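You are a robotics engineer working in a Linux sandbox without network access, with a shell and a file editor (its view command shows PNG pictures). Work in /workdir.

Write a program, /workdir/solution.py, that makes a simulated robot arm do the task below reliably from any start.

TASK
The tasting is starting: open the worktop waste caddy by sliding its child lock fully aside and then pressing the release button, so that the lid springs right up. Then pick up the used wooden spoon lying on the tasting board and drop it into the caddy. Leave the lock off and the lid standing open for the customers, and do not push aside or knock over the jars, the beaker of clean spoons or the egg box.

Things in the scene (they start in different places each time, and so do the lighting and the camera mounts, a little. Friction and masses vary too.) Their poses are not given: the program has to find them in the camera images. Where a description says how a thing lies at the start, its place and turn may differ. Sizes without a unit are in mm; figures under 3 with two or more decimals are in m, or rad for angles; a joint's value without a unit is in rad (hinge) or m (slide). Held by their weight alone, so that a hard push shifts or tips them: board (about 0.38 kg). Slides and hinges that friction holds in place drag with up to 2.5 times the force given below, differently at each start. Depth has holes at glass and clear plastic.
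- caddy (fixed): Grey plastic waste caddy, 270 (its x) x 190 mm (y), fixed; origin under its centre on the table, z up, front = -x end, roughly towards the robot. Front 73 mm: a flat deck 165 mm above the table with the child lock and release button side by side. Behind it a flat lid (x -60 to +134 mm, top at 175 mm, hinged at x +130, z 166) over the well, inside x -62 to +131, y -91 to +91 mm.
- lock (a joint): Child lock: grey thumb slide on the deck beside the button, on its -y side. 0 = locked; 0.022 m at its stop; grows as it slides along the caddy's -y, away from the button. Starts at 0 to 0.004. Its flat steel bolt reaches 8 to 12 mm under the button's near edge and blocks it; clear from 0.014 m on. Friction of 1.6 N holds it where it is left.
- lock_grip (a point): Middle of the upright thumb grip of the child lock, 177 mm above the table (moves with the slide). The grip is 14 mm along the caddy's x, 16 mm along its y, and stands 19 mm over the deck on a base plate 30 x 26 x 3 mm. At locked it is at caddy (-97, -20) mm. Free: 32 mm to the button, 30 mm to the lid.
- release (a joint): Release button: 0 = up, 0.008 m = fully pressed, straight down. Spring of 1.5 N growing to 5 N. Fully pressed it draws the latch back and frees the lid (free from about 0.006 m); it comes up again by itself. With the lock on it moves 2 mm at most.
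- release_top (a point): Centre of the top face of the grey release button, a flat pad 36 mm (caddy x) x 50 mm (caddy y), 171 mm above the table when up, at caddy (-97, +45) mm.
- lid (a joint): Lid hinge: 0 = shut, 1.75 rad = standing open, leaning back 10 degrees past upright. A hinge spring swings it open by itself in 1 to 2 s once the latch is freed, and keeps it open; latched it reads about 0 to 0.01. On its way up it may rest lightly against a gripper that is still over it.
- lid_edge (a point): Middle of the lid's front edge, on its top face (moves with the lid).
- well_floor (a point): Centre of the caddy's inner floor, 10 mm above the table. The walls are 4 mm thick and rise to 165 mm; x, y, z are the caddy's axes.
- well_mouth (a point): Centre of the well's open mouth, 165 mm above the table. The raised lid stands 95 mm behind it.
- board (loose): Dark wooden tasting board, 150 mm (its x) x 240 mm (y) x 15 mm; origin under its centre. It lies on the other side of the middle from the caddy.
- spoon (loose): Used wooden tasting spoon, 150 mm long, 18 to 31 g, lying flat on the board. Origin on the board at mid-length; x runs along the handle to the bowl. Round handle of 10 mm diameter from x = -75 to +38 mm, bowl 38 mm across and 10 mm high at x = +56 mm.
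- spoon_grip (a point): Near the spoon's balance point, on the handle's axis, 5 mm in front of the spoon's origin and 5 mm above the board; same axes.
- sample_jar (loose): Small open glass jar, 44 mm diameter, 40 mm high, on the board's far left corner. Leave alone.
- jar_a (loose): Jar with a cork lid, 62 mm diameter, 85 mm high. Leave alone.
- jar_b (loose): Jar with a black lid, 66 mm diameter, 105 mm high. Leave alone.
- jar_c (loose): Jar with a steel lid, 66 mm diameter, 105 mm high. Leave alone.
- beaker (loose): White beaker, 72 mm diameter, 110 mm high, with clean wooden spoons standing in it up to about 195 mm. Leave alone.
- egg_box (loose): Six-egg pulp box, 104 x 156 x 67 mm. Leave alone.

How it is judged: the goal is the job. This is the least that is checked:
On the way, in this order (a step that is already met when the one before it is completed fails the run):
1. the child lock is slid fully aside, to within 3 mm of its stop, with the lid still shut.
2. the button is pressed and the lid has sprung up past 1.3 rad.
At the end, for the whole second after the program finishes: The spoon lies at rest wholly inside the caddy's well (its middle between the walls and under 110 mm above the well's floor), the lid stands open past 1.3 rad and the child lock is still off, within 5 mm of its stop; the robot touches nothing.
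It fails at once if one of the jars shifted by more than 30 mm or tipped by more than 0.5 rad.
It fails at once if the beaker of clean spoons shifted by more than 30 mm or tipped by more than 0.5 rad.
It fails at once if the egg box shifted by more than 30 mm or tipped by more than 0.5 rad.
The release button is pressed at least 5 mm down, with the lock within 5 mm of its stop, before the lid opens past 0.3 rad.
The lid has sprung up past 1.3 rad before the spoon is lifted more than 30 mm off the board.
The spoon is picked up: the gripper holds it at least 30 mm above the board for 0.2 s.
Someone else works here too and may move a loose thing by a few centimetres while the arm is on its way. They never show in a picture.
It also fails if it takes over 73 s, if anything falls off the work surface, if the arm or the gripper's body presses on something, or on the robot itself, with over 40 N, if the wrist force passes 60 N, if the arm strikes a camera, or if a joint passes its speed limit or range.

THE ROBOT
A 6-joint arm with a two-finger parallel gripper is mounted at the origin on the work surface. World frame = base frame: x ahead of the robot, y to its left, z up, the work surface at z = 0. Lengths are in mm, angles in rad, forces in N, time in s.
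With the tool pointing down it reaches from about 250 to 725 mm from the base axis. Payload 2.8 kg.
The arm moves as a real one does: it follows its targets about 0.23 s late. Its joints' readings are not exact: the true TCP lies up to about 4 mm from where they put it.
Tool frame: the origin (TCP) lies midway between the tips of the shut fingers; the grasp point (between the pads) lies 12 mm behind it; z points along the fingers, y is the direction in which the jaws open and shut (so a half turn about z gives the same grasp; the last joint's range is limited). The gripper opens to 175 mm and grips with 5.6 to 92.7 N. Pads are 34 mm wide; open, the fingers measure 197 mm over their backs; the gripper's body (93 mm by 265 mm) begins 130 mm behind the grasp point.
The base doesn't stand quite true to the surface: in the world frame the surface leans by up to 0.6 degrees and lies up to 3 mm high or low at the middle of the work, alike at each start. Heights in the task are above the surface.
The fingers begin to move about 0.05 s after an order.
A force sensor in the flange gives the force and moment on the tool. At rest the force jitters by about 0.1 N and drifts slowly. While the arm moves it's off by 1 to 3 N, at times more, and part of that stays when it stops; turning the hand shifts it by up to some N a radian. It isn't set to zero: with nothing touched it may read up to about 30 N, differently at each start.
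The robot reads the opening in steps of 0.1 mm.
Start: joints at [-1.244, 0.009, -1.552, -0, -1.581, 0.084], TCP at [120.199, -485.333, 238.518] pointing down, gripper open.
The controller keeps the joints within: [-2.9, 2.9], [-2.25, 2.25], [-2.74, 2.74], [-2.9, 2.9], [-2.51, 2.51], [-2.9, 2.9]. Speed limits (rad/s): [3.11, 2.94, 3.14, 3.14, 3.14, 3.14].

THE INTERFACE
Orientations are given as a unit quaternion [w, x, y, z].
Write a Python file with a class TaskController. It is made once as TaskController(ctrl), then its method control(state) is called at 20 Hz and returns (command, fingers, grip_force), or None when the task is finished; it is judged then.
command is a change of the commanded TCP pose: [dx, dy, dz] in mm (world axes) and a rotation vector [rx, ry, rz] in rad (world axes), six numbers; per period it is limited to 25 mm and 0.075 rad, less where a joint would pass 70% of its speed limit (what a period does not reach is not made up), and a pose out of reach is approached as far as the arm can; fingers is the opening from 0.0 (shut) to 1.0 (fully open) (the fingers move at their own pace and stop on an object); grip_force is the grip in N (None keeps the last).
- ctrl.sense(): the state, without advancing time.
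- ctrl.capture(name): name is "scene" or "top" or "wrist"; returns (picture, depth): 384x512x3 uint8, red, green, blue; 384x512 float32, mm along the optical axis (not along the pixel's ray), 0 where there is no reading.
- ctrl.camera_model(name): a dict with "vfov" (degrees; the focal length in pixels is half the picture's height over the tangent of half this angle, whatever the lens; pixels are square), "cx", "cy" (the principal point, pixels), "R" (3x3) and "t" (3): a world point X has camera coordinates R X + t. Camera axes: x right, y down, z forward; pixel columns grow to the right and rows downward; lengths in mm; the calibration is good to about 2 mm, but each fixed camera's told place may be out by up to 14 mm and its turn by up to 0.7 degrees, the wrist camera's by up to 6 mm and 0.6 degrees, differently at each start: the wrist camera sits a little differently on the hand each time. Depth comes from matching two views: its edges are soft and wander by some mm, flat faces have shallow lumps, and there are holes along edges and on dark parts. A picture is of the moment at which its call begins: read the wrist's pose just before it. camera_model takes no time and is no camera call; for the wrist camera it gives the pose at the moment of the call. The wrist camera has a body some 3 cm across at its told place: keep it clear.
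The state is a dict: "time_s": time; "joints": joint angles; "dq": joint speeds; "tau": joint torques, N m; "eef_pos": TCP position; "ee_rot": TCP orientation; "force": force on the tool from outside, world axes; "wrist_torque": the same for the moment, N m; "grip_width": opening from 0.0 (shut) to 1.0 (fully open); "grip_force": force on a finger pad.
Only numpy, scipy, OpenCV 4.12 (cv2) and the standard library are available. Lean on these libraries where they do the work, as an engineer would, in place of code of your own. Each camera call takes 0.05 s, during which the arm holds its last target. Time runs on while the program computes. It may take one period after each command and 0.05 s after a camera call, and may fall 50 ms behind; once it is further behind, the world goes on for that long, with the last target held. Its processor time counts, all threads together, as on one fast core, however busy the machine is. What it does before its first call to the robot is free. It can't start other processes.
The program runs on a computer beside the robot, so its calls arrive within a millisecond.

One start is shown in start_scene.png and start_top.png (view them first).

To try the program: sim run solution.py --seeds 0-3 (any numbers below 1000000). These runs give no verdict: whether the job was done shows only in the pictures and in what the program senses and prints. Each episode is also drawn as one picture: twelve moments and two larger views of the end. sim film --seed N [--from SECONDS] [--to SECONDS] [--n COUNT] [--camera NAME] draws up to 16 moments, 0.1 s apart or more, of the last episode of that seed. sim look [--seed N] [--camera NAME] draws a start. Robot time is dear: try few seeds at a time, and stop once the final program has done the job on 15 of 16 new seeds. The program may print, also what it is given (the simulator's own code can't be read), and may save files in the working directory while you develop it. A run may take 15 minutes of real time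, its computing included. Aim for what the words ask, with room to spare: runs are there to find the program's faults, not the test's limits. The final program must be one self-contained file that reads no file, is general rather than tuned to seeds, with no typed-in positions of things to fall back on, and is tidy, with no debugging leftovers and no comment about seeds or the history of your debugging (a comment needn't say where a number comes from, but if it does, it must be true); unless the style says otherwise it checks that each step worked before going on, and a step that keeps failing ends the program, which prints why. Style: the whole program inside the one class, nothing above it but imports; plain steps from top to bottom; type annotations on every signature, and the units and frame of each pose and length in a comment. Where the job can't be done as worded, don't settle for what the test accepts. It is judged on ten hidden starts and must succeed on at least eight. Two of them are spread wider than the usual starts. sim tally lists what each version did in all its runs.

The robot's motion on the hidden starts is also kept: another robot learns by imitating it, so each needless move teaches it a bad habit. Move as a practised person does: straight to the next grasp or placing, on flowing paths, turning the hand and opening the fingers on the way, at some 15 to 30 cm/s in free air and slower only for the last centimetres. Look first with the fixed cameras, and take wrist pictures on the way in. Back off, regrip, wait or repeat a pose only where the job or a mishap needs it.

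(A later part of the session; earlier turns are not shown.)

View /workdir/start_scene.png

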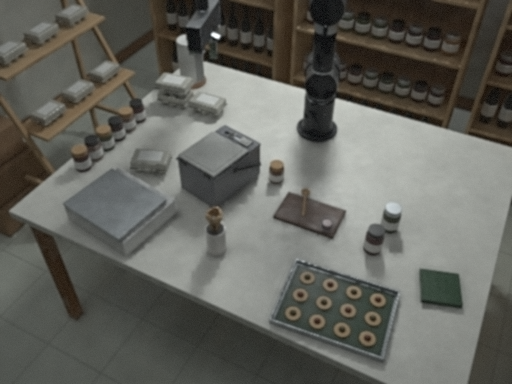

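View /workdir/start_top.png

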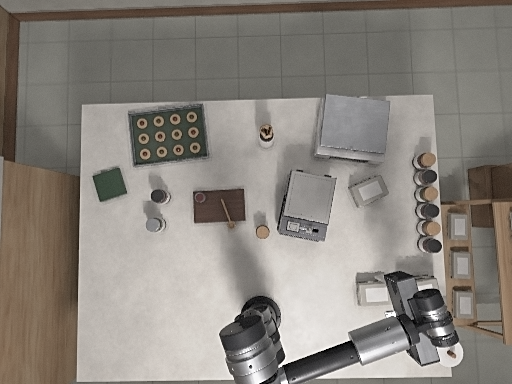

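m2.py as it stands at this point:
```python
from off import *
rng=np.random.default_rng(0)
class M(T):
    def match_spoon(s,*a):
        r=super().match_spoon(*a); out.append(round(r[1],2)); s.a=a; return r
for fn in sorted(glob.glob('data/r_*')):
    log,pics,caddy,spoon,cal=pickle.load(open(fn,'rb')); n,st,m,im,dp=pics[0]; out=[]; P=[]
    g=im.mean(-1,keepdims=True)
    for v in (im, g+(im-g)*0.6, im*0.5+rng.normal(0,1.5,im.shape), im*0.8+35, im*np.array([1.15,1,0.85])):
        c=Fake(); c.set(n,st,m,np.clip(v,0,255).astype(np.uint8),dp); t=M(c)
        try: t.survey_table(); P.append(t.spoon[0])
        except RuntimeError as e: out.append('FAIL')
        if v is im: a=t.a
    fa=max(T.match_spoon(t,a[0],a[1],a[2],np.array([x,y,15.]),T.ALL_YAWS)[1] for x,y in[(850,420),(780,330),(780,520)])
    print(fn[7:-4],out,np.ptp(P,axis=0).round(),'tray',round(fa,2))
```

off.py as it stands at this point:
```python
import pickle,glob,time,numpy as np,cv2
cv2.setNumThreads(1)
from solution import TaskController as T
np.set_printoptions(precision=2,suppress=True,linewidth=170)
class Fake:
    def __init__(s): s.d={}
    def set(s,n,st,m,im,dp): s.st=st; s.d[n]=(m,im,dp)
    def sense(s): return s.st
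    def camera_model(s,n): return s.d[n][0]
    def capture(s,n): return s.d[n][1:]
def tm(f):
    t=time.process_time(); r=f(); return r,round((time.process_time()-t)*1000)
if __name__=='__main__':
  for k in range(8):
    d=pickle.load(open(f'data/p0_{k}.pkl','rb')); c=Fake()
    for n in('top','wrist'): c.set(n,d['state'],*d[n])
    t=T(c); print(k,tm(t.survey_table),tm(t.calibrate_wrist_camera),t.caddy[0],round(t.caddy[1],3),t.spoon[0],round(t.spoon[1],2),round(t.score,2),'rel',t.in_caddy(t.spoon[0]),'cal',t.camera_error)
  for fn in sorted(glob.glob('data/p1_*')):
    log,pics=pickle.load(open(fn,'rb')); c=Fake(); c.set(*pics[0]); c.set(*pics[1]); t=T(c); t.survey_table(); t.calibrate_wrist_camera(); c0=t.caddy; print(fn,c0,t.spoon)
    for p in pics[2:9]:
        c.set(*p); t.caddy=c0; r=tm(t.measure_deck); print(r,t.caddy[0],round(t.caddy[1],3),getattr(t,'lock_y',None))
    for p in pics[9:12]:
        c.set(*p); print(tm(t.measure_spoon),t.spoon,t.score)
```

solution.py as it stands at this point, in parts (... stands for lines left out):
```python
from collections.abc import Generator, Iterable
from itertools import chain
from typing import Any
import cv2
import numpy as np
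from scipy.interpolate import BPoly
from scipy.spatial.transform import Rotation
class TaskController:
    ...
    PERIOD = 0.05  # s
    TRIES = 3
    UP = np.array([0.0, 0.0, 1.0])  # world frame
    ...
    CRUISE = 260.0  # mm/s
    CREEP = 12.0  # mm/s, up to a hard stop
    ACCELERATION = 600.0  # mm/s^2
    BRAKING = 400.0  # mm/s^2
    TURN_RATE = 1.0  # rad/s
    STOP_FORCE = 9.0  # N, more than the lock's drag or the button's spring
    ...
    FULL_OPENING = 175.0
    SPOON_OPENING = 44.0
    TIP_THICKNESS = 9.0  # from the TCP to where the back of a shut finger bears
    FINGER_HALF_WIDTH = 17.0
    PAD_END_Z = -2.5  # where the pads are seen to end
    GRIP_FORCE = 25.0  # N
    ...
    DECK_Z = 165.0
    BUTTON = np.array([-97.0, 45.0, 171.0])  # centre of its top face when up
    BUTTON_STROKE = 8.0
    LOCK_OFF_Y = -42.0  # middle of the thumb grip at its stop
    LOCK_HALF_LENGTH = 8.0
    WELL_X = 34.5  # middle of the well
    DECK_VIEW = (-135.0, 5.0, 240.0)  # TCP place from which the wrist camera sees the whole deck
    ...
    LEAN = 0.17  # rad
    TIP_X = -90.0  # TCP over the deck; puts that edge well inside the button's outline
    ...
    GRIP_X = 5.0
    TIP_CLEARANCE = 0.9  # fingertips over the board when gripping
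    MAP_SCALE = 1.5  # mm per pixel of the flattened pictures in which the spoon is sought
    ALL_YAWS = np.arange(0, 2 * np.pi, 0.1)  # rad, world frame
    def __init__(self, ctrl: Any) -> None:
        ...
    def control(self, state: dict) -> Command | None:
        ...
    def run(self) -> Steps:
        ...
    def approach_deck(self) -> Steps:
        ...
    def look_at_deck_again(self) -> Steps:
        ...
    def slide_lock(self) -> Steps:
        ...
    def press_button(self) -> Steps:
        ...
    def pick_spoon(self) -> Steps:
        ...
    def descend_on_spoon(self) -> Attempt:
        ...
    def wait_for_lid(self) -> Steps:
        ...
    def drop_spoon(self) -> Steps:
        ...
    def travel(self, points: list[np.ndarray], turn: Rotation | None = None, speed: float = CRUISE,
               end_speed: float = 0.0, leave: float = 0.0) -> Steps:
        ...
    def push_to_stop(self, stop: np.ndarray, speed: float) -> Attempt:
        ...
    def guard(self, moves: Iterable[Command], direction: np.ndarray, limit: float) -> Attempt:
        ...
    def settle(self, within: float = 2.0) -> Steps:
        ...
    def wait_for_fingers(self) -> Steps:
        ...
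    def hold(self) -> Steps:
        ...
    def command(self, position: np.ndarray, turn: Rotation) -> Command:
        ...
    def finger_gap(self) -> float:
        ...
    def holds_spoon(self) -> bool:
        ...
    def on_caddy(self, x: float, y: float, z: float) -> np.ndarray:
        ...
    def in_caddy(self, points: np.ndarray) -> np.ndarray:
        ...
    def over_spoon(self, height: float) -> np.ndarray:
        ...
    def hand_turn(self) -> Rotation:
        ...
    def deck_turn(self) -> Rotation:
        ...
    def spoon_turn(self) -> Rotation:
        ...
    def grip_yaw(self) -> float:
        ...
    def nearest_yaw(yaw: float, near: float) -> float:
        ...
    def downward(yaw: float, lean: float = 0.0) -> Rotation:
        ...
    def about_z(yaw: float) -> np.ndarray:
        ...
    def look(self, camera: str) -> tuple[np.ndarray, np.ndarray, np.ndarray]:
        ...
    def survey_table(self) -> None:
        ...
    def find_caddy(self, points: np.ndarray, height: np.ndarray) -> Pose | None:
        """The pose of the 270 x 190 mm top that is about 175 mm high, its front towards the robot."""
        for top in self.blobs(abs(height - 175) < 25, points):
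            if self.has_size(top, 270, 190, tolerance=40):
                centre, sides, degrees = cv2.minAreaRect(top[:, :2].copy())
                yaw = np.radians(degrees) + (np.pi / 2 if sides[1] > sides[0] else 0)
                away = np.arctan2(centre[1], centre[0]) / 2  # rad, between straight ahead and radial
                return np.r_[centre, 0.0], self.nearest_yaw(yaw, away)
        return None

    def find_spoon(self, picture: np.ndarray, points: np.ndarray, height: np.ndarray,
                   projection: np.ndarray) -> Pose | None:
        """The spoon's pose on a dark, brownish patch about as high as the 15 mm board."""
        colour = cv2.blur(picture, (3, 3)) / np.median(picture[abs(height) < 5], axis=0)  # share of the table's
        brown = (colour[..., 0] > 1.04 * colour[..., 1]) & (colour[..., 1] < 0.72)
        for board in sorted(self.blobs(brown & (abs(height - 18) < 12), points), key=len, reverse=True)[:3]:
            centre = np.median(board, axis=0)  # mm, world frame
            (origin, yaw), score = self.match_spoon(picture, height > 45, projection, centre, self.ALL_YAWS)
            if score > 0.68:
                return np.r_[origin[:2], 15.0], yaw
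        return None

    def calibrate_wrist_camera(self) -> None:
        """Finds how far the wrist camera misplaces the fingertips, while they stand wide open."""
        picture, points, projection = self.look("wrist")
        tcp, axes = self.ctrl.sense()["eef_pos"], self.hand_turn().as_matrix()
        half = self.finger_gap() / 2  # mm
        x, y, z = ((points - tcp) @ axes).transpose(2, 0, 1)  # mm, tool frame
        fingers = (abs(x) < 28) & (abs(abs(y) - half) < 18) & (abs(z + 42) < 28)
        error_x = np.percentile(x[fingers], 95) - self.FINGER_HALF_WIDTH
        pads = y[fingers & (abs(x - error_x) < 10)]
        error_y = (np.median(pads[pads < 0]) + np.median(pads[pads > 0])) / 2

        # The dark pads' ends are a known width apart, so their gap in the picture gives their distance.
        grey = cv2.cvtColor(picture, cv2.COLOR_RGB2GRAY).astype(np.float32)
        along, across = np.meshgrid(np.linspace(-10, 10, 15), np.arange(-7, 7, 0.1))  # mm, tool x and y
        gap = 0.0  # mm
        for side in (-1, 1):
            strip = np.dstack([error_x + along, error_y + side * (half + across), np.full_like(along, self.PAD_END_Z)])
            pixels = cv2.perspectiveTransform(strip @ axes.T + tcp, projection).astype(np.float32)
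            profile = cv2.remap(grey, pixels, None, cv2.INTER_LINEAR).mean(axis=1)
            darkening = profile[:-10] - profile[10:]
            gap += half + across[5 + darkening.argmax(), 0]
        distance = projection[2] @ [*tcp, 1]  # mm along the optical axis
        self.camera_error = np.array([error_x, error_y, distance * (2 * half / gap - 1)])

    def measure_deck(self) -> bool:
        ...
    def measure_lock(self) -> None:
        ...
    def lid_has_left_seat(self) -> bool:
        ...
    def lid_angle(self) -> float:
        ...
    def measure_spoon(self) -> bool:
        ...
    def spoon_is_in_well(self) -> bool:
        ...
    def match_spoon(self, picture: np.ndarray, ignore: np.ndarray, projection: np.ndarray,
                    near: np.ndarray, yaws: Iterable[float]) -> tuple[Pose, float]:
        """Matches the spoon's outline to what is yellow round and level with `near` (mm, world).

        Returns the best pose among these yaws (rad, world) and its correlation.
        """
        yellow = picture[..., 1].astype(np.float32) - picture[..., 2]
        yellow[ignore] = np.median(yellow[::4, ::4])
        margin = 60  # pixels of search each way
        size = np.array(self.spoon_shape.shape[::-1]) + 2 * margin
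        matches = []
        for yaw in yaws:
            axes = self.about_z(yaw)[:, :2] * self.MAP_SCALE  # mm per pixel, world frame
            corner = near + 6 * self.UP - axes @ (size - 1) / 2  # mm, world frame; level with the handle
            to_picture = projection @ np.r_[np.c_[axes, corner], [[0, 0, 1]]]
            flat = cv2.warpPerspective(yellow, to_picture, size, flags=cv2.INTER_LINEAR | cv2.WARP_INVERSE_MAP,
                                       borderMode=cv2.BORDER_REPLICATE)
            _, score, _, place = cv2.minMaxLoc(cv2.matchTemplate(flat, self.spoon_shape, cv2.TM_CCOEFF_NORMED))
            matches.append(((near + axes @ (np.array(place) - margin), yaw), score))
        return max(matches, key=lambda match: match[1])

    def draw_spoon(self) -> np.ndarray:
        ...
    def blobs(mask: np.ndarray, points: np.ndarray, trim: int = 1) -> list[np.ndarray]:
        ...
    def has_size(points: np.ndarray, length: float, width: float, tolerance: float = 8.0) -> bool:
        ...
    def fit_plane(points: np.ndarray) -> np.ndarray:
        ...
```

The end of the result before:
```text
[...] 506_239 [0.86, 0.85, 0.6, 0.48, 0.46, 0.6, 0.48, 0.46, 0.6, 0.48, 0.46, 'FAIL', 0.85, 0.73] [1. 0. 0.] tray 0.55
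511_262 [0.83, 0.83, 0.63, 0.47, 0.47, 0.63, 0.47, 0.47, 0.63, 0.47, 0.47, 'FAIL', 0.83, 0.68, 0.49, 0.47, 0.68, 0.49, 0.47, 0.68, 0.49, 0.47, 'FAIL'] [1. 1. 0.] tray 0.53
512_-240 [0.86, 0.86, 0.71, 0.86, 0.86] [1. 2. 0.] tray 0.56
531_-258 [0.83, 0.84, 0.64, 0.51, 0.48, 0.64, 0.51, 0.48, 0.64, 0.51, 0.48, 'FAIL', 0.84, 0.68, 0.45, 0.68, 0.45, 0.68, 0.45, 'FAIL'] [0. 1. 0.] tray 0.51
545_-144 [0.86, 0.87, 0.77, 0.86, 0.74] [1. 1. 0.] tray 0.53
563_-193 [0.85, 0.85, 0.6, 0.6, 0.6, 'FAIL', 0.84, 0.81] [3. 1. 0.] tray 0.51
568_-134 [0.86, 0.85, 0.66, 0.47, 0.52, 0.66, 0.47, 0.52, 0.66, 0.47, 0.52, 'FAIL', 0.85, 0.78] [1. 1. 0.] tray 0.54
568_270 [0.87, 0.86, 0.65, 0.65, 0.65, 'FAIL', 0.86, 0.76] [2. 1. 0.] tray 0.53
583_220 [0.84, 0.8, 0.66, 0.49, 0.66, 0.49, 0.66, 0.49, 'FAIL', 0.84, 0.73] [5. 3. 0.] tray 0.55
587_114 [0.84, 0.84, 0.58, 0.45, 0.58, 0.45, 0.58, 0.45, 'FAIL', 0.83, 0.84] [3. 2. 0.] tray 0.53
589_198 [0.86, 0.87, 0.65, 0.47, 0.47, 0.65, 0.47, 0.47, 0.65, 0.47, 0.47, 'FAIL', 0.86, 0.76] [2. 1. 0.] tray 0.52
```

```bash
cd /workdir; python3 - <<'E'
s=open('solution.py').read()
a=s.index("        for board in sorted(self.blobs(brown"); b=s.index('    def calibrate_wrist_camera')
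s=s[:a]+'''        best, best_score = None, 0.5
        for board in sorted(self.blobs(brown & (abs(height - 18) < 12), points), key=len, reverse=True)[:3]:
            centre = np.median(board, axis=0)  # mm, world frame
            (origin, yaw), score = self.match_spoon(colour, height > 45, projection, centre, self.ALL_YAWS)
            if score > best_score:
                best, best_score = (np.r_[origin[:2], 15.0], yaw), score
            if score > 0.7:
                break
        return best

'''+s[b:]
open('solution.py','w').write(s)
E
python3 m2.py
```

```text
Traceback (most recent call last):
  File "/workdir/m2.py", line 11, in <module>
    try: t.survey_table(); P.append(t.spoon[0])
         ~~~~~~~~~~~~~~^^
  File "/workdir/solution.py", line 390, in survey_table
    spoon = self.find_spoon(picture, points, height, projection)
  File "/workdir/solution.py", line 414, in find_spoon
    (origin, yaw), score = self.match_spoon(colour, height > 45, projection, centre, self.ALL_YAWS)
                           ~~~~~~~~~~~~~~~~^^^^^^^^^^^^^^^^^^^^^^^^^^^^^^^^^^^^^^^^^^^^^^^^^^^^^^^^
  File "/workdir/m2.py", line 5, in match_spoon
    r=super().match_spoon(*a); out.append(round(r[1],2)); s.a=a; return r
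  File "/workdir/solution.py", line 541, in match_spoon
    _, score, _, place = cv2.minMaxLoc(cv2.matchTemplate(flat, self.spoon_shape, cv2.TM_CCOEFF_NORMED))
                                       ~~~~~~~~~~~~~~~~~^^^^^^^^^^^^^^^^^^^^^^^^^^^^^^^^^^^^^^^^^^^^^^
cv2.error: OpenCV(4.12.0) /io/opencv/modules/imgproc/src/templmatch.cpp:1168: error: (-215:Assertion failed) (depth == CV_8U || depth == CV_32F) && type == _templ.type() && _img.dims() <= 2 in function 'matchTemplate'
```

```bash
cd /workdir; sed -i 's/yellow = picture\[..., 1\].astype(np.float32) - picture\[..., 2\]/yellow = np.subtract(picture[..., 1], picture[..., 2], dtype=np.float32)/' solution.py; python3 m2.py
```

```text
439_244 [0.81, 0.78, 0.66, 0.56, 0.53, 0.82, 0.8] [3. 1. 0.] tray 0.54
503_-156 [0.75, 0.79, 0.69, 0.55, 0.59, 0.78, 0.74] [2. 2. 0.] tray 0.56
506_239 [0.73, 0.73, 0.62, 0.59, 0.58, 0.75, 0.72] [4. 5. 0.] tray 0.58
511_262 [0.75, 0.75, 0.67, 0.54, 0.54, 0.79, 0.74] [4. 5. 0.] tray 0.6
512_-240 [0.76, 0.77, 0.7, 0.78, 0.75] [1. 1. 0.] tray 0.59
531_-258 [0.74, 0.74, 0.68, 0.57, 0.56, 0.77, 0.73] [3. 2. 0.] tray 0.58
545_-144 [0.82, 0.84, 0.81, 0.83, 0.81] [1. 1. 0.] tray 0.55
563_-193 [0.77, 0.77, 0.68, 0.77, 0.76] [3. 2. 0.] tray 0.54
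568_-134 [0.79, 0.8, 0.75, 0.81, 0.79] [1. 1. 0.] tray 0.57
568_270 [0.69, 0.68, 0.66, 0.71, 0.68] [2. 5. 0.] tray 0.55
583_220 [0.79, 0.76, 0.73, 0.81, 0.78] [1. 2. 0.] tray 0.57
587_114 [0.81, 0.8, 0.72, 0.8, 0.78] [2. 2. 0.] tray 0.53
589_198 [0.81, 0.79, 0.73, 0.82, 0.8] [5. 2. 0.] tray 0.55
```

```bash
cd /workdir; python3 - <<'E'
s=open('solution.py').read()
a=s.index("        colour = cv2.blur"); b=s.index('        best, best_score = None')
s=s[:a]+'''        colour = picture / np.median(picture[abs(height) < 5], axis=0)  # as a share of the table's
        red, green, _ = cv2.split(cv2.blur(colour, (3, 3)))
        brown = (red > 1.04 * green) & (green < 0.72)
'''+s[b:]
open('solution.py','w').write(s)
E
python3 m2.py; awk 'length>120' solution.py; sim run solution.py --seeds 100-107
```

```text
439_244 [0.81, 0.78, 0.53, 0.47, 0.45, 0.83, 0.79] [3. 2. 0.] tray 0.54
503_-156 [0.73, 0.78, 0.56, 0.47, 0.51, 0.77, 0.72] [2. 6. 0.] tray 0.54
506_239 [0.72, 0.7, 0.58, 0.45, 0.46, 0.46, 0.45, 0.46, 0.46, 0.45, 0.46, 0.46, 'FAIL', 0.73, 0.7, 0.57, 0.57] [2. 3. 0.] tray 0.56
511_262 [0.74, 0.74, 0.53, 0.44, 0.44, 0.76, 0.73] [4. 2. 0.] tray 0.56
512_-240 [0.73, 0.74, 0.57, 0.74, 0.73] [1. 4. 0.] tray 0.57
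531_-258 [0.73, 0.74, 0.55, 0.49, 0.46, 0.76, 0.72] [3. 0. 0.] tray 0.55
545_-144 [0.82, 0.85, 0.75, 0.84, 0.81] [2. 1. 0.] tray 0.54
563_-193 [0.76, 0.76, 0.49, 0.49, 0.49, 'FAIL', 0.76, 0.75] [1. 0. 0.] tray 0.52
568_-134 [0.79, 0.8, 0.61, 0.47, 0.46, 0.8, 0.78] [2. 2. 0.] tray 0.55
568_270 [0.68, 0.66, 0.54, 0.69, 0.68] [6. 2. 0.] tray 0.54
583_220 [0.8, 0.76, 0.62, 0.49, 0.82, 0.78] [1. 2. 0.] tray 0.55
587_114 [0.81, 0.8, 0.58, 0.81, 0.78] [2. 3. 0.] tray 0.53
589_198 [0.8, 0.78, 0.6, 0.45, 0.82, 0.77] [5. 1. 0.] tray 0.53
seed 100: ran (16.85 s)
  peaks (forces smoothed over 0.04 s; joint_speed as a share of its limit): {'wrist_N': 19.83, 'joint_speed': 0.28}
  printed:
    Done: the lock is off, the lid is open and the spoon is in the caddy.
seed 101: ran (14.1 s)
  peaks (forces smoothed over 0.04 s; joint_speed as a share of its limit): {'wrist_N': 24.24, 'joint_speed': 0.36}
  printed:
    Done: the lock is off, the lid is open and the spoon is in the caddy.
seed 102: ran (18.4 s)
  peaks (forces smoothed over 0.04 s; joint_speed as a share of its limit): {'wrist_N': 17.98, 'joint_speed': 0.29}
  printed:
    Done: the lock is off, the lid is open and the spoon is in the caddy.
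seed 103: ran (14.86 s, 0.06 s of it while the program computed)
  peaks (forces smoothed over 0.04 s; joint_speed as a share of its limit): {'wrist_N': 22.54, 'joint_speed': 0.2}
  printed:
    Done: the lock is off, the lid is open and the spoon is in the caddy.
seed 104: ran (16.9 s)
  peaks (forces smoothed over 0.04 s; joint_speed as a share of its limit): {'wrist_N': 17.92, 'joint_speed': 0.28}
  printed:
    Done: the lock is off, the lid is open and the spoon is in the caddy.
seed 105: ran (18.0 s)
  peaks (forces smoothed over 0.04 s; joint_speed as a share of its limit): {'wrist_N': 17.92, 'joint_speed': 0.27}
  printed:
    Done: the lock is off, the lid is open and the spoon is in the caddy.
seed 106: ran (15.25 s)
  peaks (forces smoothed over 0.04 s; joint_speed as a share of its limit): {'wrist_N': 17.62, 'joint_speed': 0.18}
  printed:
    Done: the lock is off, the lid is open and the spoon is in the caddy.
seed 107: ran (17.85 s)
  peaks (forces smoothed over 0.04 s; joint_speed as a share of its limit): {'wrist_N': 21.05, 'joint_speed': 0.28}
  printed:
    Done: the lock is off, the lid is open and the spoon is in the caddy.
seed 100 drawn, picture: /workdir/pics/film_32_100.png
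seed 101 drawn, picture: /workdir/pics/film_32_101.png
seed 102 drawn, picture: /workdir/pics/film_32_102.png
seed 103 drawn, picture: /workdir/pics/film_32_103.png
seed 104 drawn, picture: /workdir/pics/film_32_104.png
seed 105 drawn, picture: /workdir/pics/film_32_105.png
seed 106 drawn, picture: /workdir/pics/film_32_106.png
seed 107 drawn, picture: /workdir/pics/film_32_107.png
8 run
```

```bash
cd /workdir; sed -i 's/self.match_spoon(colour, height > 45/self.match_spoon(picture, height > 45/' solution.py; python3 m2.py
cat > mont.py <<'E'
import sys,cv2,glob,numpy as np,os
T=[]
for s in range(int(sys.argv[1]),int(sys.argv[2])+1):
    im=cv2.imread(max(glob.glob(f'pics/film_*_{s}.png'),key=os.path.getmtime))
    a=cv2.resize(im[0:225,0:300],(320,240)); b=cv2.resize(im[450:675,900:1200],(320,240)); c=cv2.resize(im[675:,:600],(320,240))
    T.append(np.hstack([a,b,c]))
cv2.imwrite('a.png',np.vstack([np.hstack(T[i:i+2]) for i in range(0,len(T),2)]))
E
python3 mont.py 100 107
```

View /workdir/a.png

```text
439_244 [0.84, 0.83, 0.55, 0.47, 0.46, 0.84, 0.64, 0.45, 0.47] [1. 2. 0.] tray 0.53
503_-156 [0.86, 0.87, 0.65, 0.47, 0.52, 0.85, 0.74] [2. 2. 0.] tray 0.52
506_239 [0.86, 0.85, 0.6, 0.48, 0.48, 0.85, 0.73] [5. 2. 0.] tray 0.55
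511_262 [0.83, 0.83, 0.63, 0.47, 0.47, 0.83, 0.68, 0.45, 0.49] [4. 2. 0.] tray 0.53
512_-240 [0.86, 0.86, 0.71, 0.86, 0.86] [1. 1. 0.] tray 0.56
531_-258 [0.83, 0.84, 0.64, 0.51, 0.48, 0.84, 0.68, 0.45] [3. 2. 0.] tray 0.51
545_-144 [0.86, 0.87, 0.77, 0.86, 0.74] [1. 2. 0.] tray 0.53
563_-193 [0.84, 0.85, 0.6, 0.84, 0.81] [3. 1. 0.] tray 0.51
568_-134 [0.86, 0.85, 0.66, 0.47, 0.47, 0.85, 0.78] [1. 2. 0.] tray 0.54
568_270 [0.87, 0.86, 0.65, 0.86, 0.76] [3. 1. 0.] tray 0.53
583_220 [0.84, 0.8, 0.66, 0.49, 0.84, 0.73] [4. 3. 0.] tray 0.55
587_114 [0.84, 0.84, 0.58, 0.83, 0.84] [3. 1. 0.] tray 0.53
589_198 [0.86, 0.87, 0.65, 0.47, 0.86, 0.76] [6. 1. 0.] tray 0.52
```

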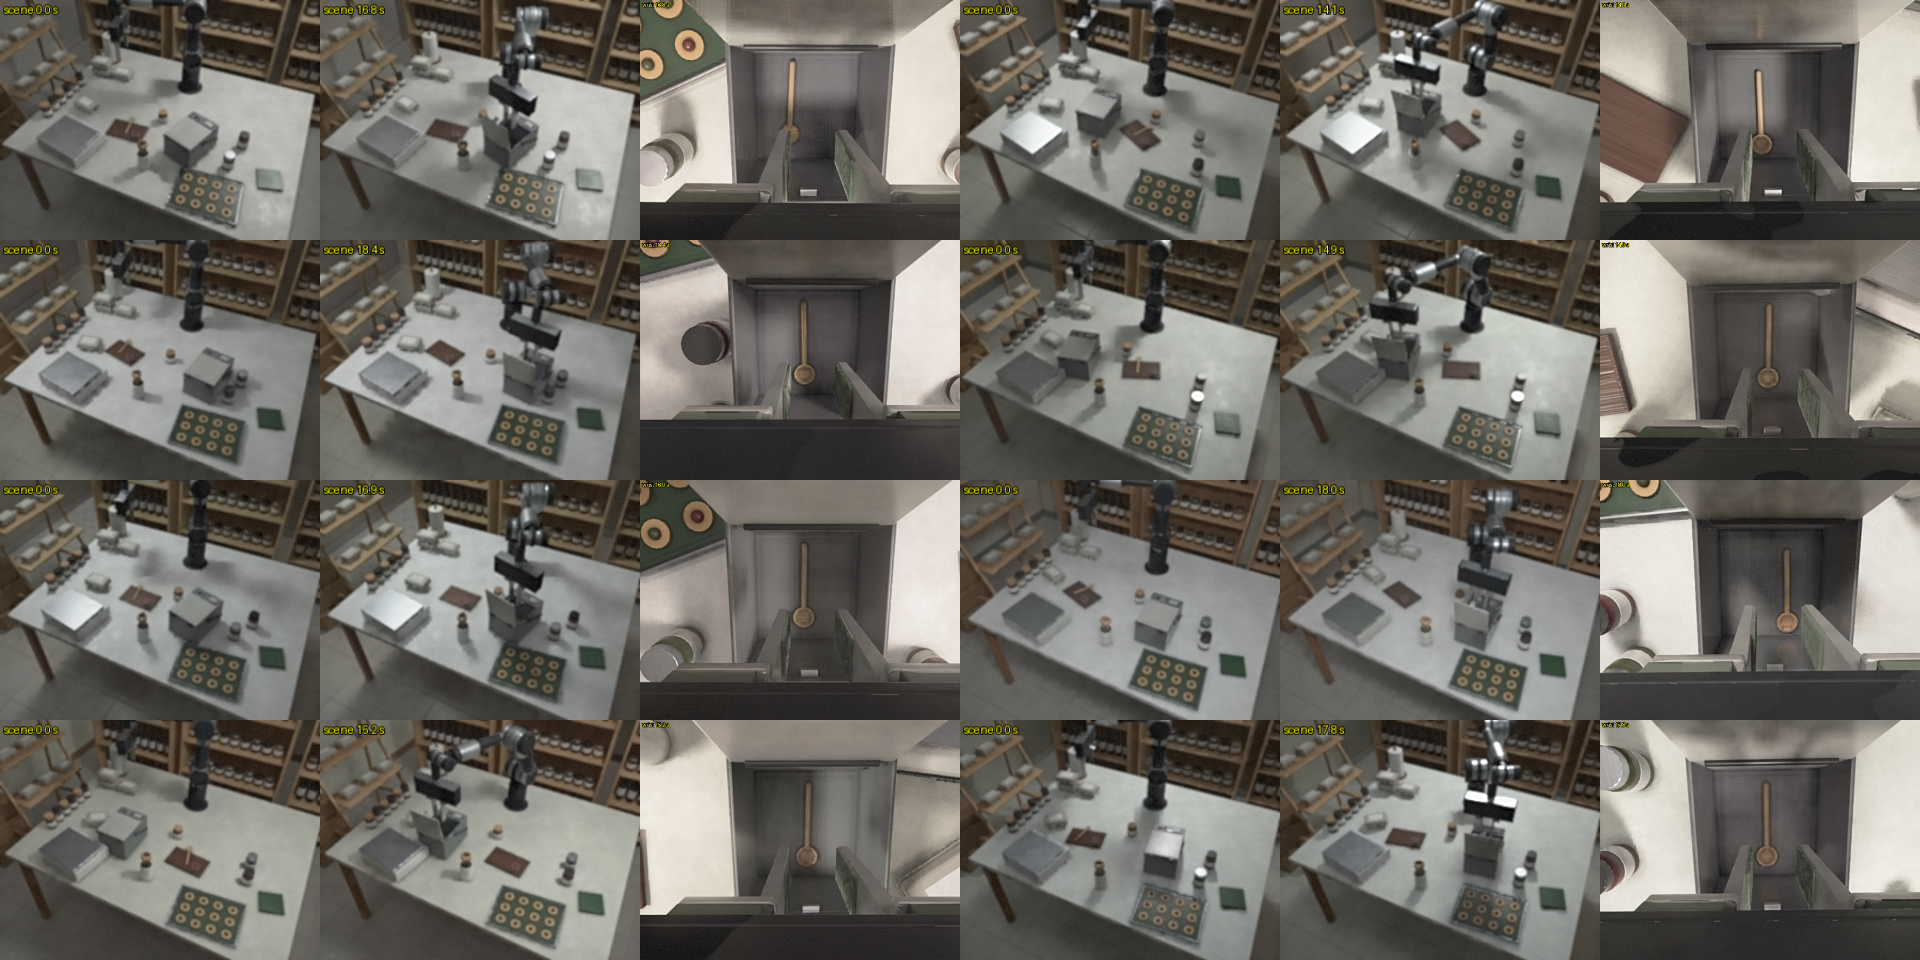

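```bash
cd /workdir; sed -i 's/for top in self.blobs(abs(height - 175) < 25, points):/for top in self.blobs(abs(height - 175) < 25, points, trim=15):/' solution.py
cat > m3.py <<'E'
from off import *
for fn in sorted(glob.glob('data/r_*')):
    log,pics,caddy,spoon,cal=pickle.load(open(fn,'rb')); c=Fake(); c.set(*pics[0]); t=T(c); t.survey_table()
    print(fn[7:-4],t.caddy[0][:2],'yaw vs wrist-refined',round(t.caddy[1]-caddy[1],3))
E
python3 m3.py && sim run solution.py --seeds 200-207 && python3 mont.py 200 207
```

View /workdir/a.png

```text
439_244 [439.62 246.43] yaw vs wrist-refined 0.004
503_-156 [ 501.63 -157.75] yaw vs wrist-refined 0.025
506_239 [506.95 239.3 ] yaw vs wrist-refined -0.02
511_262 [509.4  262.54] yaw vs wrist-refined 0.04
512_-240 [ 510.32 -241.54] yaw vs wrist-refined -0.01
531_-258 [ 528.7  -257.85] yaw vs wrist-refined -0.041
545_-144 [ 544.9  -146.46] yaw vs wrist-refined -0.054
563_-193 [ 563.41 -191.83] yaw vs wrist-refined 0.019
568_-134 [ 567.12 -133.14] yaw vs wrist-refined 0.036
568_270 [569.92 269.67] yaw vs wrist-refined 0.002
583_220 [579.47 221.77] yaw vs wrist-refined 0.01
587_114 [587.64 114.36] yaw vs wrist-refined -0.008
589_198 [587.85 198.81] yaw vs wrist-refined 0.087
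seed 200: ran (17.95 s)
  peaks (forces smoothed over 0.04 s; joint_speed as a share of its limit): {'wrist_N': 17.95, 'joint_speed': 0.3}
  printed:
    Done: the lock is off, the lid is open and the spoon is in the caddy.
seed 201: ran (16.66 s, 0.06 s of it while the program computed)
  peaks (forces smoothed over 0.04 s; joint_speed as a share of its limit): {'wrist_N': 18.4, 'joint_speed': 0.29}
  printed:
    Done: the lock is off, the lid is open and the spoon is in the caddy.
seed 202: ran (18.15 s)
  peaks (forces smoothed over 0.04 s; joint_speed as a share of its limit): {'wrist_N': 20.48, 'joint_speed': 0.3}
  printed:
    Done: the lock is off, the lid is open and the spoon is in the caddy.
seed 203: ran (17.41 s, 0.06 s of it while the program computed)
  peaks (forces smoothed over 0.04 s; joint_speed as a share of its limit): {'wrist_N': 19.51, 'joint_speed': 0.31}
  printed:
    Done: the lock is off, the lid is open and the spoon is in the caddy.
seed 204: ran (17.45 s)
  peaks (forces smoothed over 0.04 s; joint_speed as a share of its limit): {'wrist_N': 17.02, 'joint_speed': 0.3}
  printed:
    Done: the lock is off, the lid is open and the spoon is in the caddy.
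seed 205: ran (17.6 s)
  peaks (forces smoothed over 0.04 s; joint_speed as a share of its limit): {'wrist_N': 22.23, 'joint_speed': 0.26}
  printed:
    Done: the lock is off, the lid is open and the spoon is in the caddy.
seed 206: ran (18.25 s)
  peaks (forces smoothed over 0.04 s; joint_speed as a share of its limit): {'wrist_N': 19.03, 'joint_speed': 0.3}
  printed:
    Done: the lock is off, the lid is open and the spoon is in the caddy.
seed 207: ran (17.47 s, 0.07 s of it while the program computed)
  peaks (forces smoothed over 0.04 s; joint_speed as a share of its limit): {'wrist_N': 19.13, 'joint_speed': 0.31}
  printed:
    Done: the lock is off, the lid is open and the spoon is in the caddy.
seed 200 drawn, picture: /workdir/pics/film_40_200.png
seed 201 drawn, picture: /workdir/pics/film_40_201.png
seed 202 drawn, picture: /workdir/pics/film_40_202.png
seed 203 drawn, picture: /workdir/pics/film_40_203.png
seed 204 drawn, picture: /workdir/pics/film_40_204.png
seed 205 drawn, picture: /workdir/pics/film_40_205.png
seed 206 drawn, picture: /workdir/pics/film_40_206.png
seed 207 drawn, picture: /workdir/pics/film_40_207.png
8 run
```

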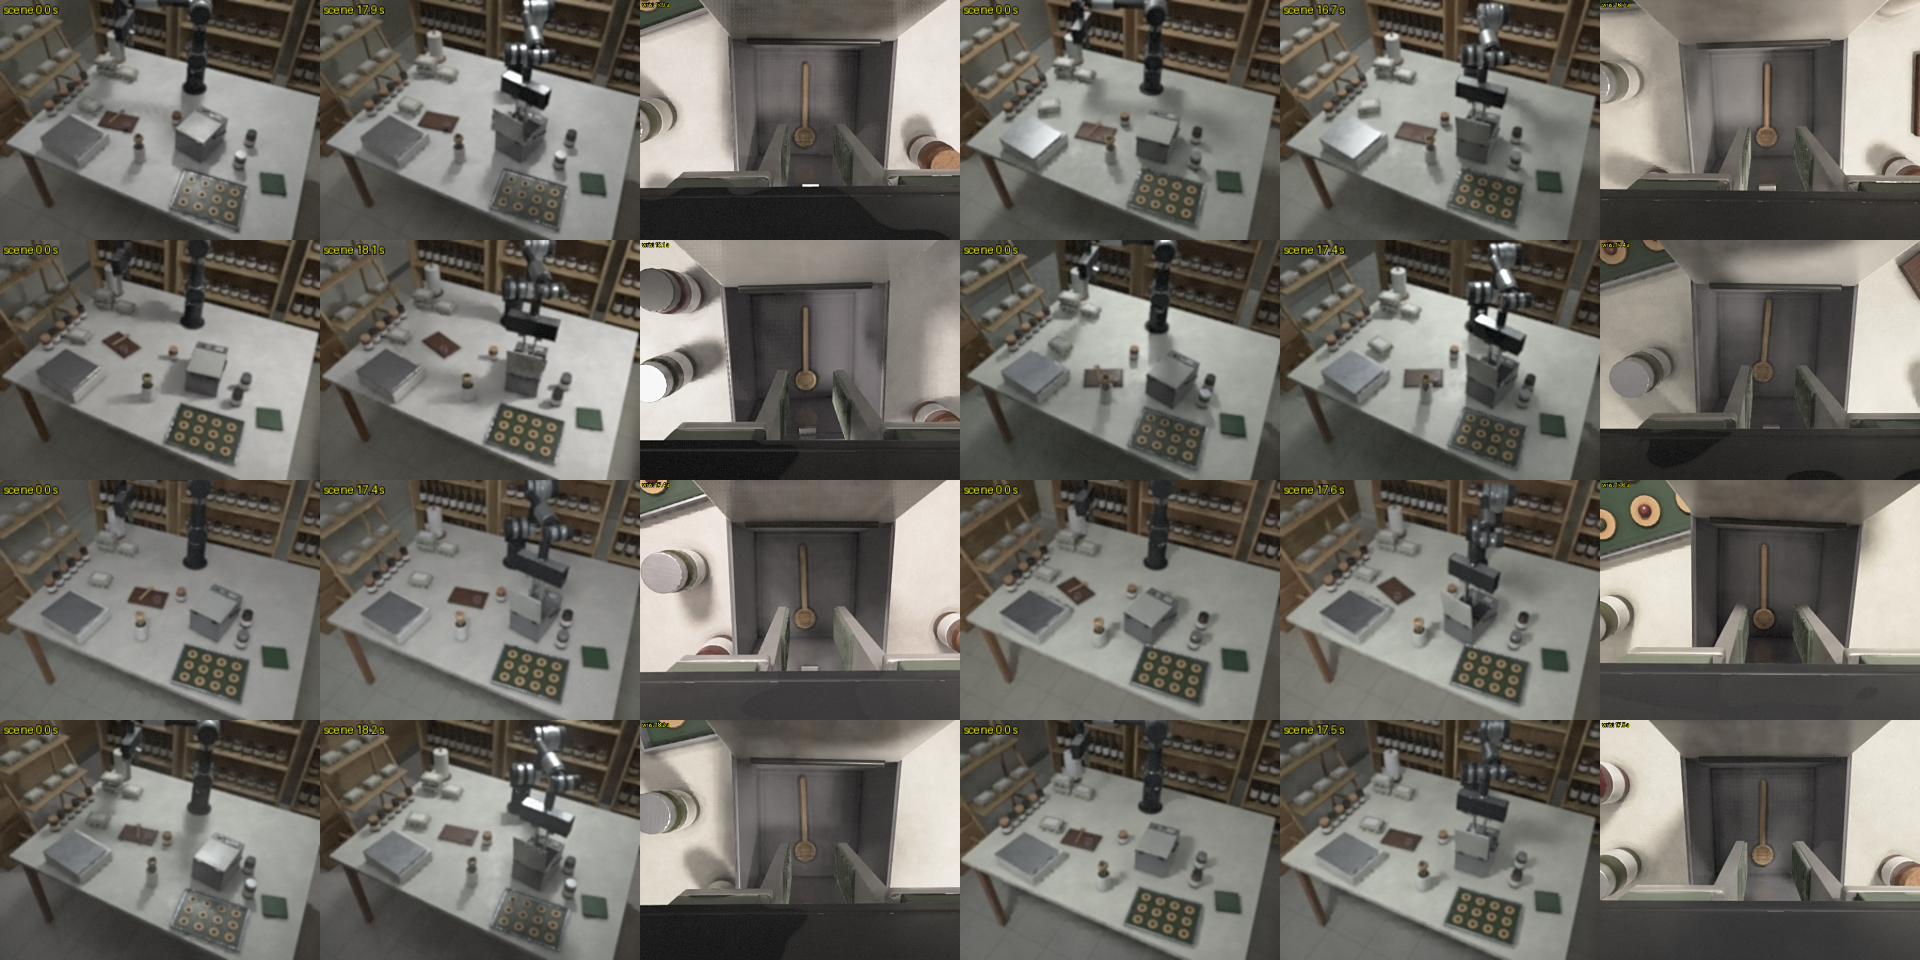

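```bash
cd /workdir; python3 - <<'E'
s=open('solution.py').read()
a="        for top in self.blobs(abs(height - 175) < 25, points, trim=15):\n"
assert a in s
s=s.replace(a,'''        high = abs(height - 175) < 25
        # Trimming parts the caddy from a tall neighbour, but blunts its corners, so it comes second.
        for top in self.blobs(high, points) + self.blobs(high, points, trim=15):
''')
open('solution.py','w').write(s)
E
python3 m3.py; python3 -m pyflakes solution.py 2>&1 | head; sed -n 375,425p solution.py
```

```text
439_244 [439.7  244.67] yaw vs wrist-refined -0.002
503_-156 [ 503.18 -156.25] yaw vs wrist-refined -0.013
506_239 [506.75 239.38] yaw vs wrist-refined 0.02
511_262 [511.23 262.26] yaw vs wrist-refined 0.009
512_-240 [ 512.8  -240.93] yaw vs wrist-refined 0.001
531_-258 [ 531.22 -258.64] yaw vs wrist-refined 0.019
545_-144 [ 545.96 -144.89] yaw vs wrist-refined -0.002
563_-193 [ 563.52 -193.38] yaw vs wrist-refined -0.007
568_-134 [ 568.73 -134.75] yaw vs wrist-refined -0.014
568_270 [568.81 270.32] yaw vs wrist-refined -0.005
583_220 [582.63 221.74] yaw vs wrist-refined -0.016
587_114 [587.64 114.36] yaw vs wrist-refined -0.008
589_198 [589.88 198.67] yaw vs wrist-refined -0.007
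        rows, columns = np.indices(depth.shape, dtype=np.float32)
        depth = np.where(depth > 0, depth, np.float32(np.nan))
        to_world = np.c_[rotation.T @ np.linalg.inv(lens), -rotation.T @ shift]
        points = cv2.transform(cv2.merge([columns * depth, rows * depth, depth]), to_world)
        return picture, points, lens @ np.c_[rotation, shift]

    def survey_table(self) -> None:
        """Finds the caddy and the spoon roughly, with the top camera."""
        for _ in range(self.TRIES):
            picture, points, projection = self.look("top")
            x, y, z = points.transpose(2, 0, 1)  # mm, world frame
            ahead = (x > 200) & (np.hypot(x, y) < 1000) & (z > -60)
            table = self.fit_plane(points[ahead & (z < np.median(z[ahead]) + 25)][::5])
            height = np.where(ahead, z - (table[0] * x + table[1] * y + table[2]), np.nan)  # mm over the table
            caddy = self.find_caddy(points, height)
            spoon = self.find_spoon(picture, points, height, projection)
            if caddy and spoon:
                self.caddy, self.spoon = caddy, spoon
                return
        raise RuntimeError(f"the top camera does not see the {'spoon on its board' if caddy else 'caddy'}.")

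    def find_caddy(self, points: np.ndarray, height: np.ndarray) -> Pose | None:
        """The pose of the 270 x 190 mm top that is about 175 mm high, its front towards the robot."""
        high = abs(height - 175) < 25
        # Trimming parts the caddy from a tall neighbour, but blunts its corners, so it comes second.
        for top in self.blobs(high, points) + self.blobs(high, points, trim=15):
            if self.has_size(top, 270, 190, tolerance=40):
                centre, sides, degrees = cv2.minAreaRect(top[:, :2].copy())
                yaw = np.radians(degrees) + (np.pi / 2 if sides[1] > sides[0] else 0)
                away = np.arctan2(centre[1], centre[0]) / 2  # rad, between straight ahead and radial
                return np.r_[centre, 0.0], self.nearest_yaw(yaw, away)
        return None

    def find_spoon(self, picture: np.ndarray, points: np.ndarray, height: np.ndarray,
                   projection: np.ndarray) -> Pose | None:
        """The spoon's pose on a dark, brownish patch about as high as the 15 mm board."""
        colour = picture / np.median(picture[abs(height) < 5], axis=0)  # as a share of the table's
        red, green, _ = cv2.split(cv2.blur(colour, (3, 3)))
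        brown = (red > 1.04 * green) & (green < 0.72)
        best, best_score = None, 0.5
        for board in sorted(self.blobs(brown & (abs(height - 18) < 12), points), key=len, reverse=True)[:3]:
            centre = np.median(board, axis=0)  # mm, world frame
            (origin, yaw), score = self.match_spoon(picture, height > 45, projection, centre, self.ALL_YAWS)
            if score > best_score:
                best, best_score = (np.r_[origin[:2], 15.0], yaw), score
            if score > 0.7:
                break
        return best

    def calibrate_wrist_camera(self) -> None:
        """Finds how far the wrist camera misplaces the fingertips, while they stand wide open."""
```

```bash
cd /workdir; sim run solution.py --seeds 300-307 | grep -v -e drawn -e printed; python3 mont.py 300 307
```

View /workdir/a.png

```text
seed 300: ran (14.7 s)
  peaks (forces smoothed over 0.04 s; joint_speed as a share of its limit): {'wrist_N': 21.98, 'joint_speed': 0.2}
    Done: the lock is off, the lid is open and the spoon is in the caddy.
seed 301: ran (14.7 s)
  peaks (forces smoothed over 0.04 s; joint_speed as a share of its limit): {'wrist_N': 23.12, 'joint_speed': 0.22}
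    Done: the lock is off, the lid is open and the spoon is in the caddy.
seed 302: ran (14.05 s)
  peaks (forces smoothed over 0.04 s; joint_speed as a share of its limit): {'wrist_N': 20.76, 'joint_speed': 0.24}
    Done: the lock is off, the lid is open and the spoon is in the caddy.
seed 303: ran (14.2 s)
  peaks (forces smoothed over 0.04 s; joint_speed as a share of its limit): {'wrist_N': 18.77, 'joint_speed': 0.22}
    Done: the lock is off, the lid is open and the spoon is in the caddy.
seed 304: ran (16.35 s)
  peaks (forces smoothed over 0.04 s; joint_speed as a share of its limit): {'wrist_N': 18.77, 'joint_speed': 0.31}
    Done: the lock is off, the lid is open and the spoon is in the caddy.
seed 305: ran (15.8 s)
  peaks (forces smoothed over 0.04 s; joint_speed as a share of its limit): {'wrist_N': 20.67, 'joint_speed': 0.28}
    Done: the lock is off, the lid is open and the spoon is in the caddy.
seed 306: ran (15.0 s)
  peaks (forces smoothed over 0.04 s; joint_speed as a share of its limit): {'wrist_N': 23.6, 'joint_speed': 0.26}
    Done: the lock is off, the lid is open and the spoon is in the caddy.
seed 307: ran (17.0 s)
  peaks (forces smoothed over 0.04 s; joint_speed as a share of its limit): {'wrist_N': 20.99, 'joint_speed': 0.24}
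    Done: the lock is off, the lid is open and the spoon is in the caddy.
8 run
```

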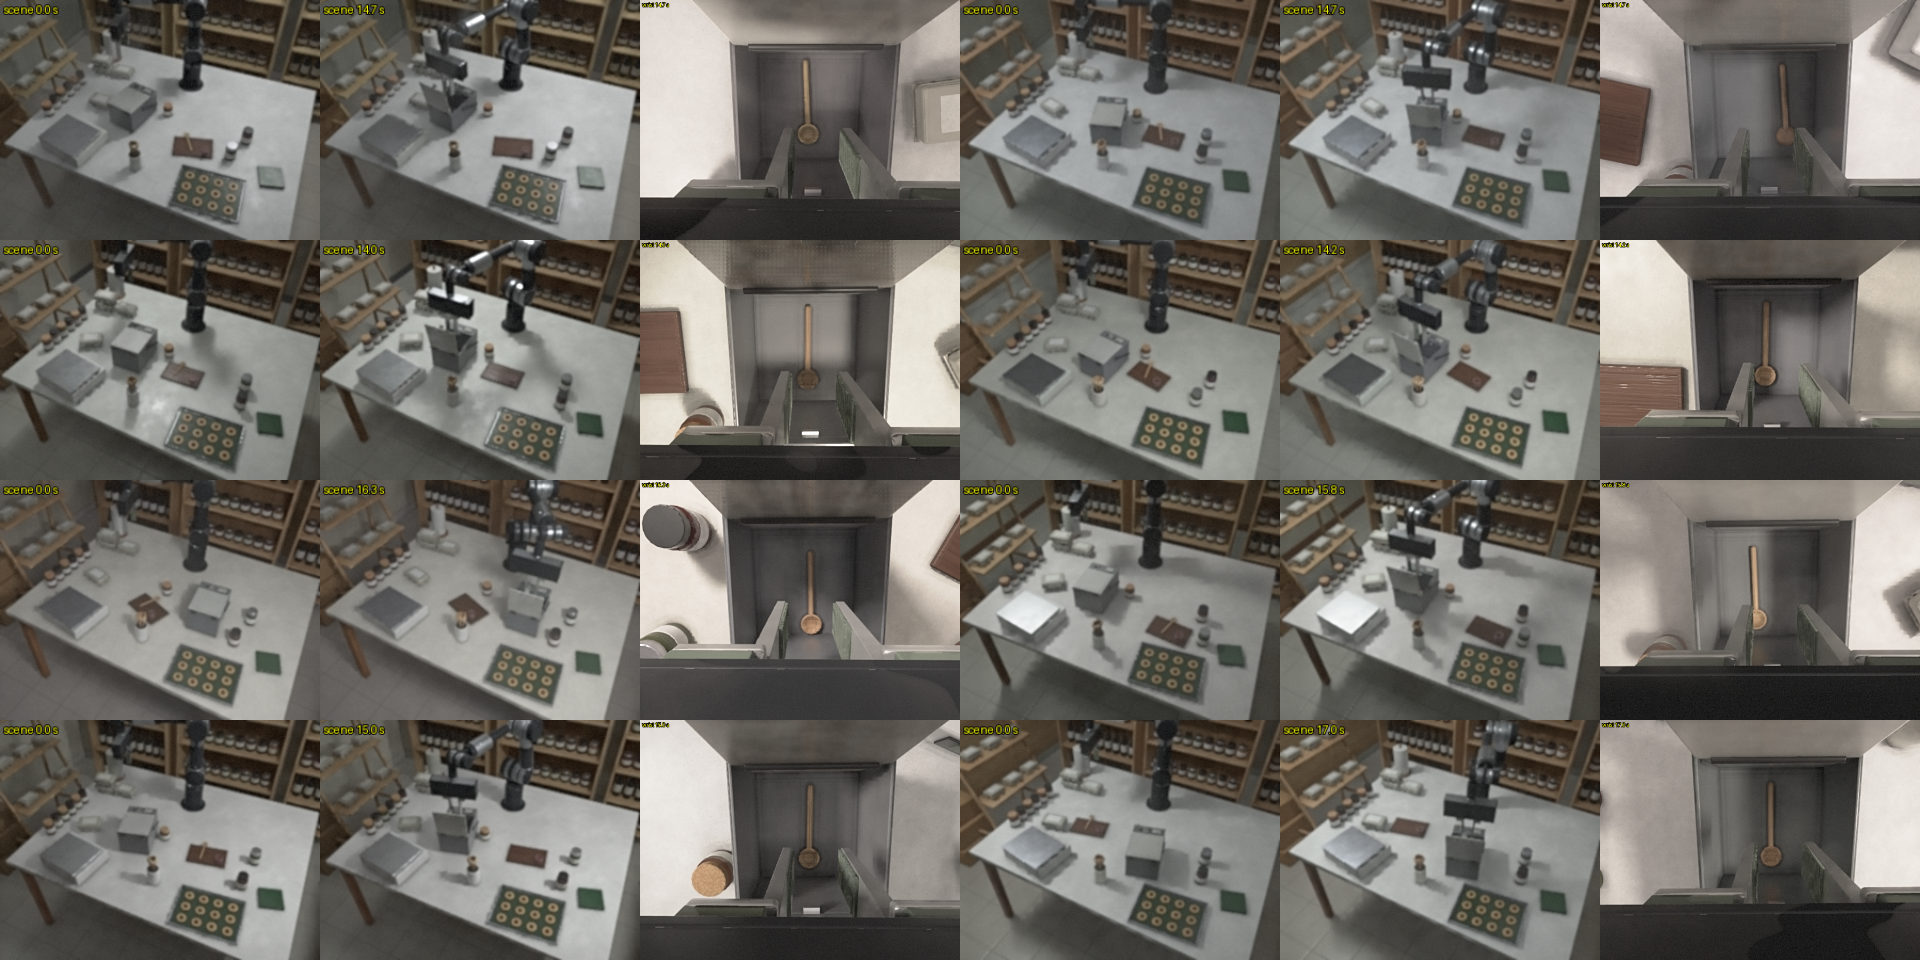

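```bash
cd /workdir; sim run solution.py --seeds 308-315 | grep -v -e drawn -e printed; python3 mont.py 308 315; sim tally | tail -15
```

View /workdir/a.png

```text
seed 308: ran (16.37 s, 0.07 s of it while the program computed)
  peaks (forces smoothed over 0.04 s; joint_speed as a share of its limit): {'wrist_N': 21.43, 'joint_speed': 0.26}
    Done: the lock is off, the lid is open and the spoon is in the caddy.
seed 309: ran (17.0 s)
  peaks (forces smoothed over 0.04 s; joint_speed as a share of its limit): {'wrist_N': 18.75, 'joint_speed': 0.25}
    Done: the lock is off, the lid is open and the spoon is in the caddy.
seed 310: ran (17.7 s)
  peaks (forces smoothed over 0.04 s; joint_speed as a share of its limit): {'wrist_N': 19.85, 'joint_speed': 0.29}
    Done: the lock is off, the lid is open and the spoon is in the caddy.
seed 311: ran (15.52 s, 0.07 s of it while the program computed)
  peaks (forces smoothed over 0.04 s; joint_speed as a share of its limit): {'wrist_N': 19.29, 'joint_speed': 0.27}
    Done: the lock is off, the lid is open and the spoon is in the caddy.
seed 312: ran (18.15 s)
  peaks (forces smoothed over 0.04 s; joint_speed as a share of its limit): {'wrist_N': 21.79, 'joint_speed': 0.32}
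    Done: the lock is off, the lid is open and the spoon is in the caddy.
seed 313: ran (17.0 s)
  peaks (forces smoothed over 0.04 s; joint_speed as a share of its limit): {'wrist_N': 19.64, 'joint_speed': 0.29}
    Done: the lock is off, the lid is open and the spoon is in the caddy.
seed 314: ran (14.6 s)
  peaks (forces smoothed over 0.04 s; joint_speed as a share of its limit): {'wrist_N': 22.05, 'joint_speed': 0.21}
    Done: the lock is off, the lid is open and the spoon is in the caddy.
seed 315: ran (18.6 s)
  peaks (forces smoothed over 0.04 s; joint_speed as a share of its limit): {'wrist_N': 21.97, 'joint_speed': 0.3}
    Done: the lock is off, the lid is open and the spoon is in the caddy.
8 run
version 1, probe0.py: 8 runs, on seeds 0-7; peak wrist force 0 N, highest fall 0 mm
version 2, probe1.py: 3 runs, on seeds 0-2; peak wrist force 2 N, highest fall 0 mm
version 3, dbg.py: 2 runs, on seeds 0-1; peak wrist force 23 N, highest fall 84 mm
version 4, dbg.py: 4 runs, on seeds 2-5; peak wrist force 25 N, highest fall 0 mm
version 5, dbg.py: 6 runs, on seeds 6-11; peak wrist force 21 N, highest fall 85 mm
version 6, dbg.py: 1 runs, on seeds 12; peak wrist force 50 N, highest fall 85 mm
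version 7, solution.py: 8 runs, on seeds 100-107; peak wrist force 24 N, highest fall 85 mm
version 8, solution.py: 8 runs, on seeds 200-207; peak wrist force 22 N, highest fall 85 mm
version 9, solution.py as it stands: 16 runs, on seeds 300-315; peak wrist force 24 N, highest fall 85 mm
```

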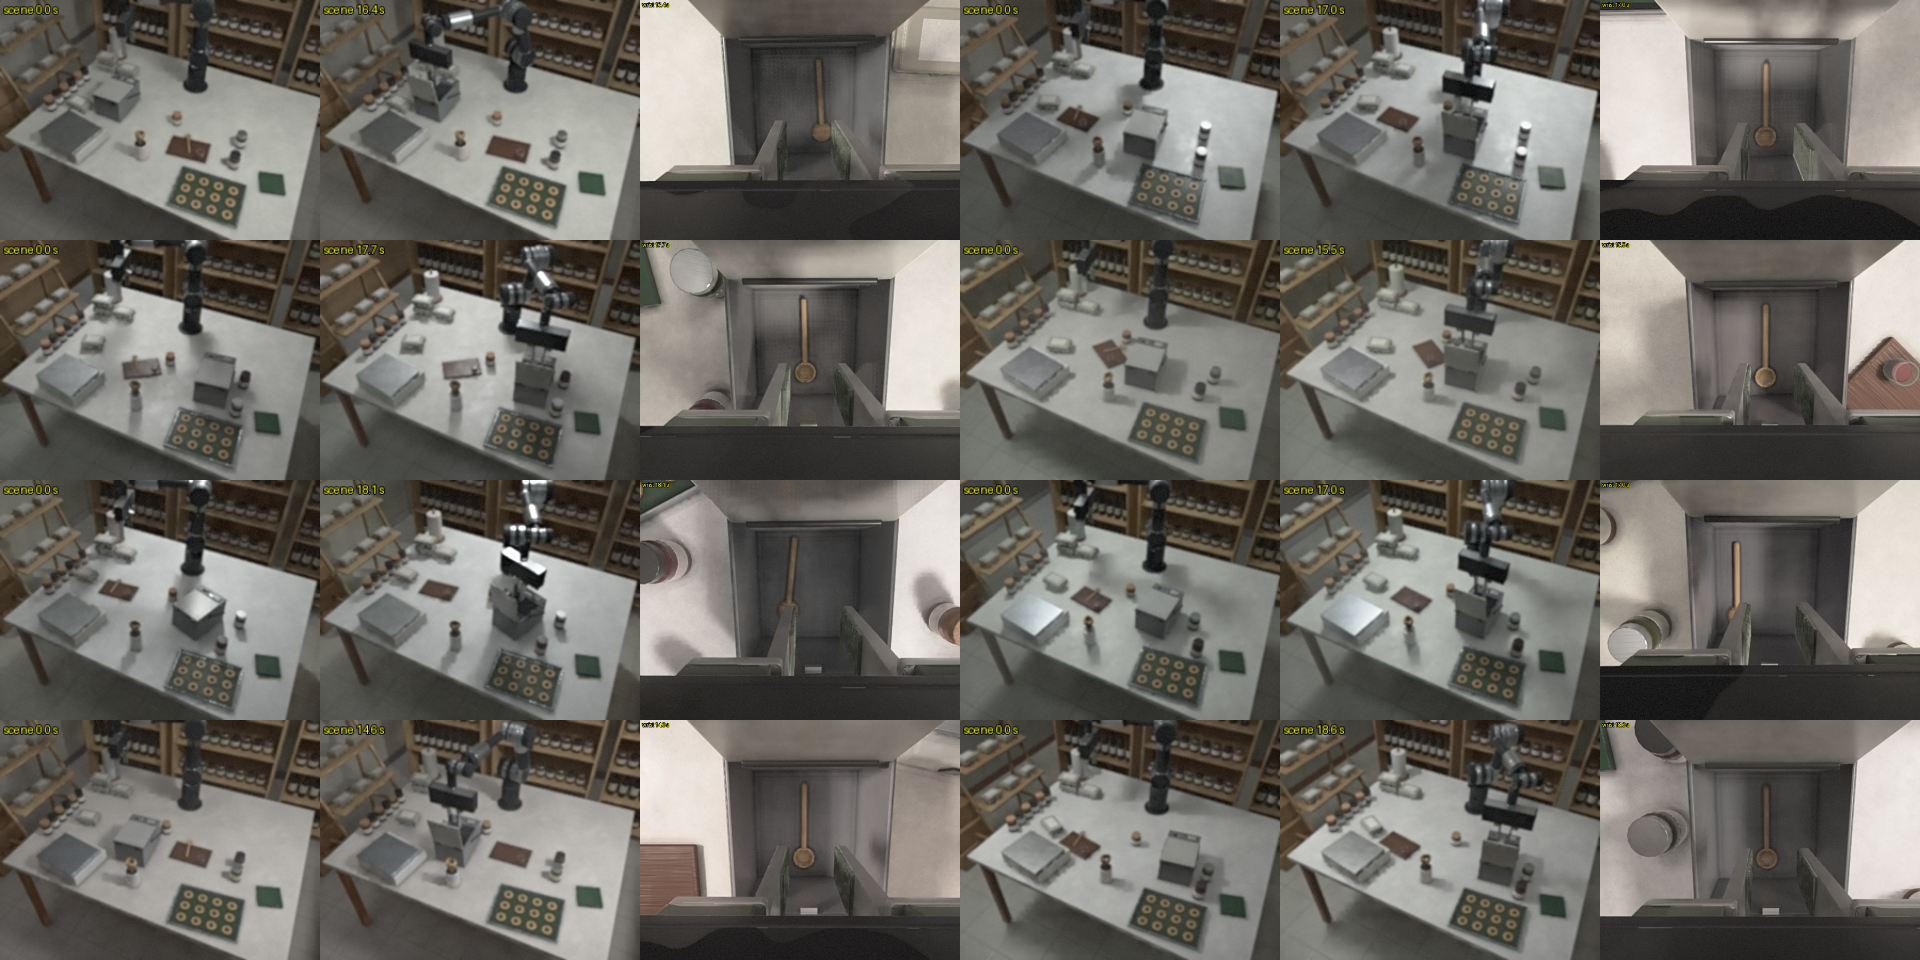

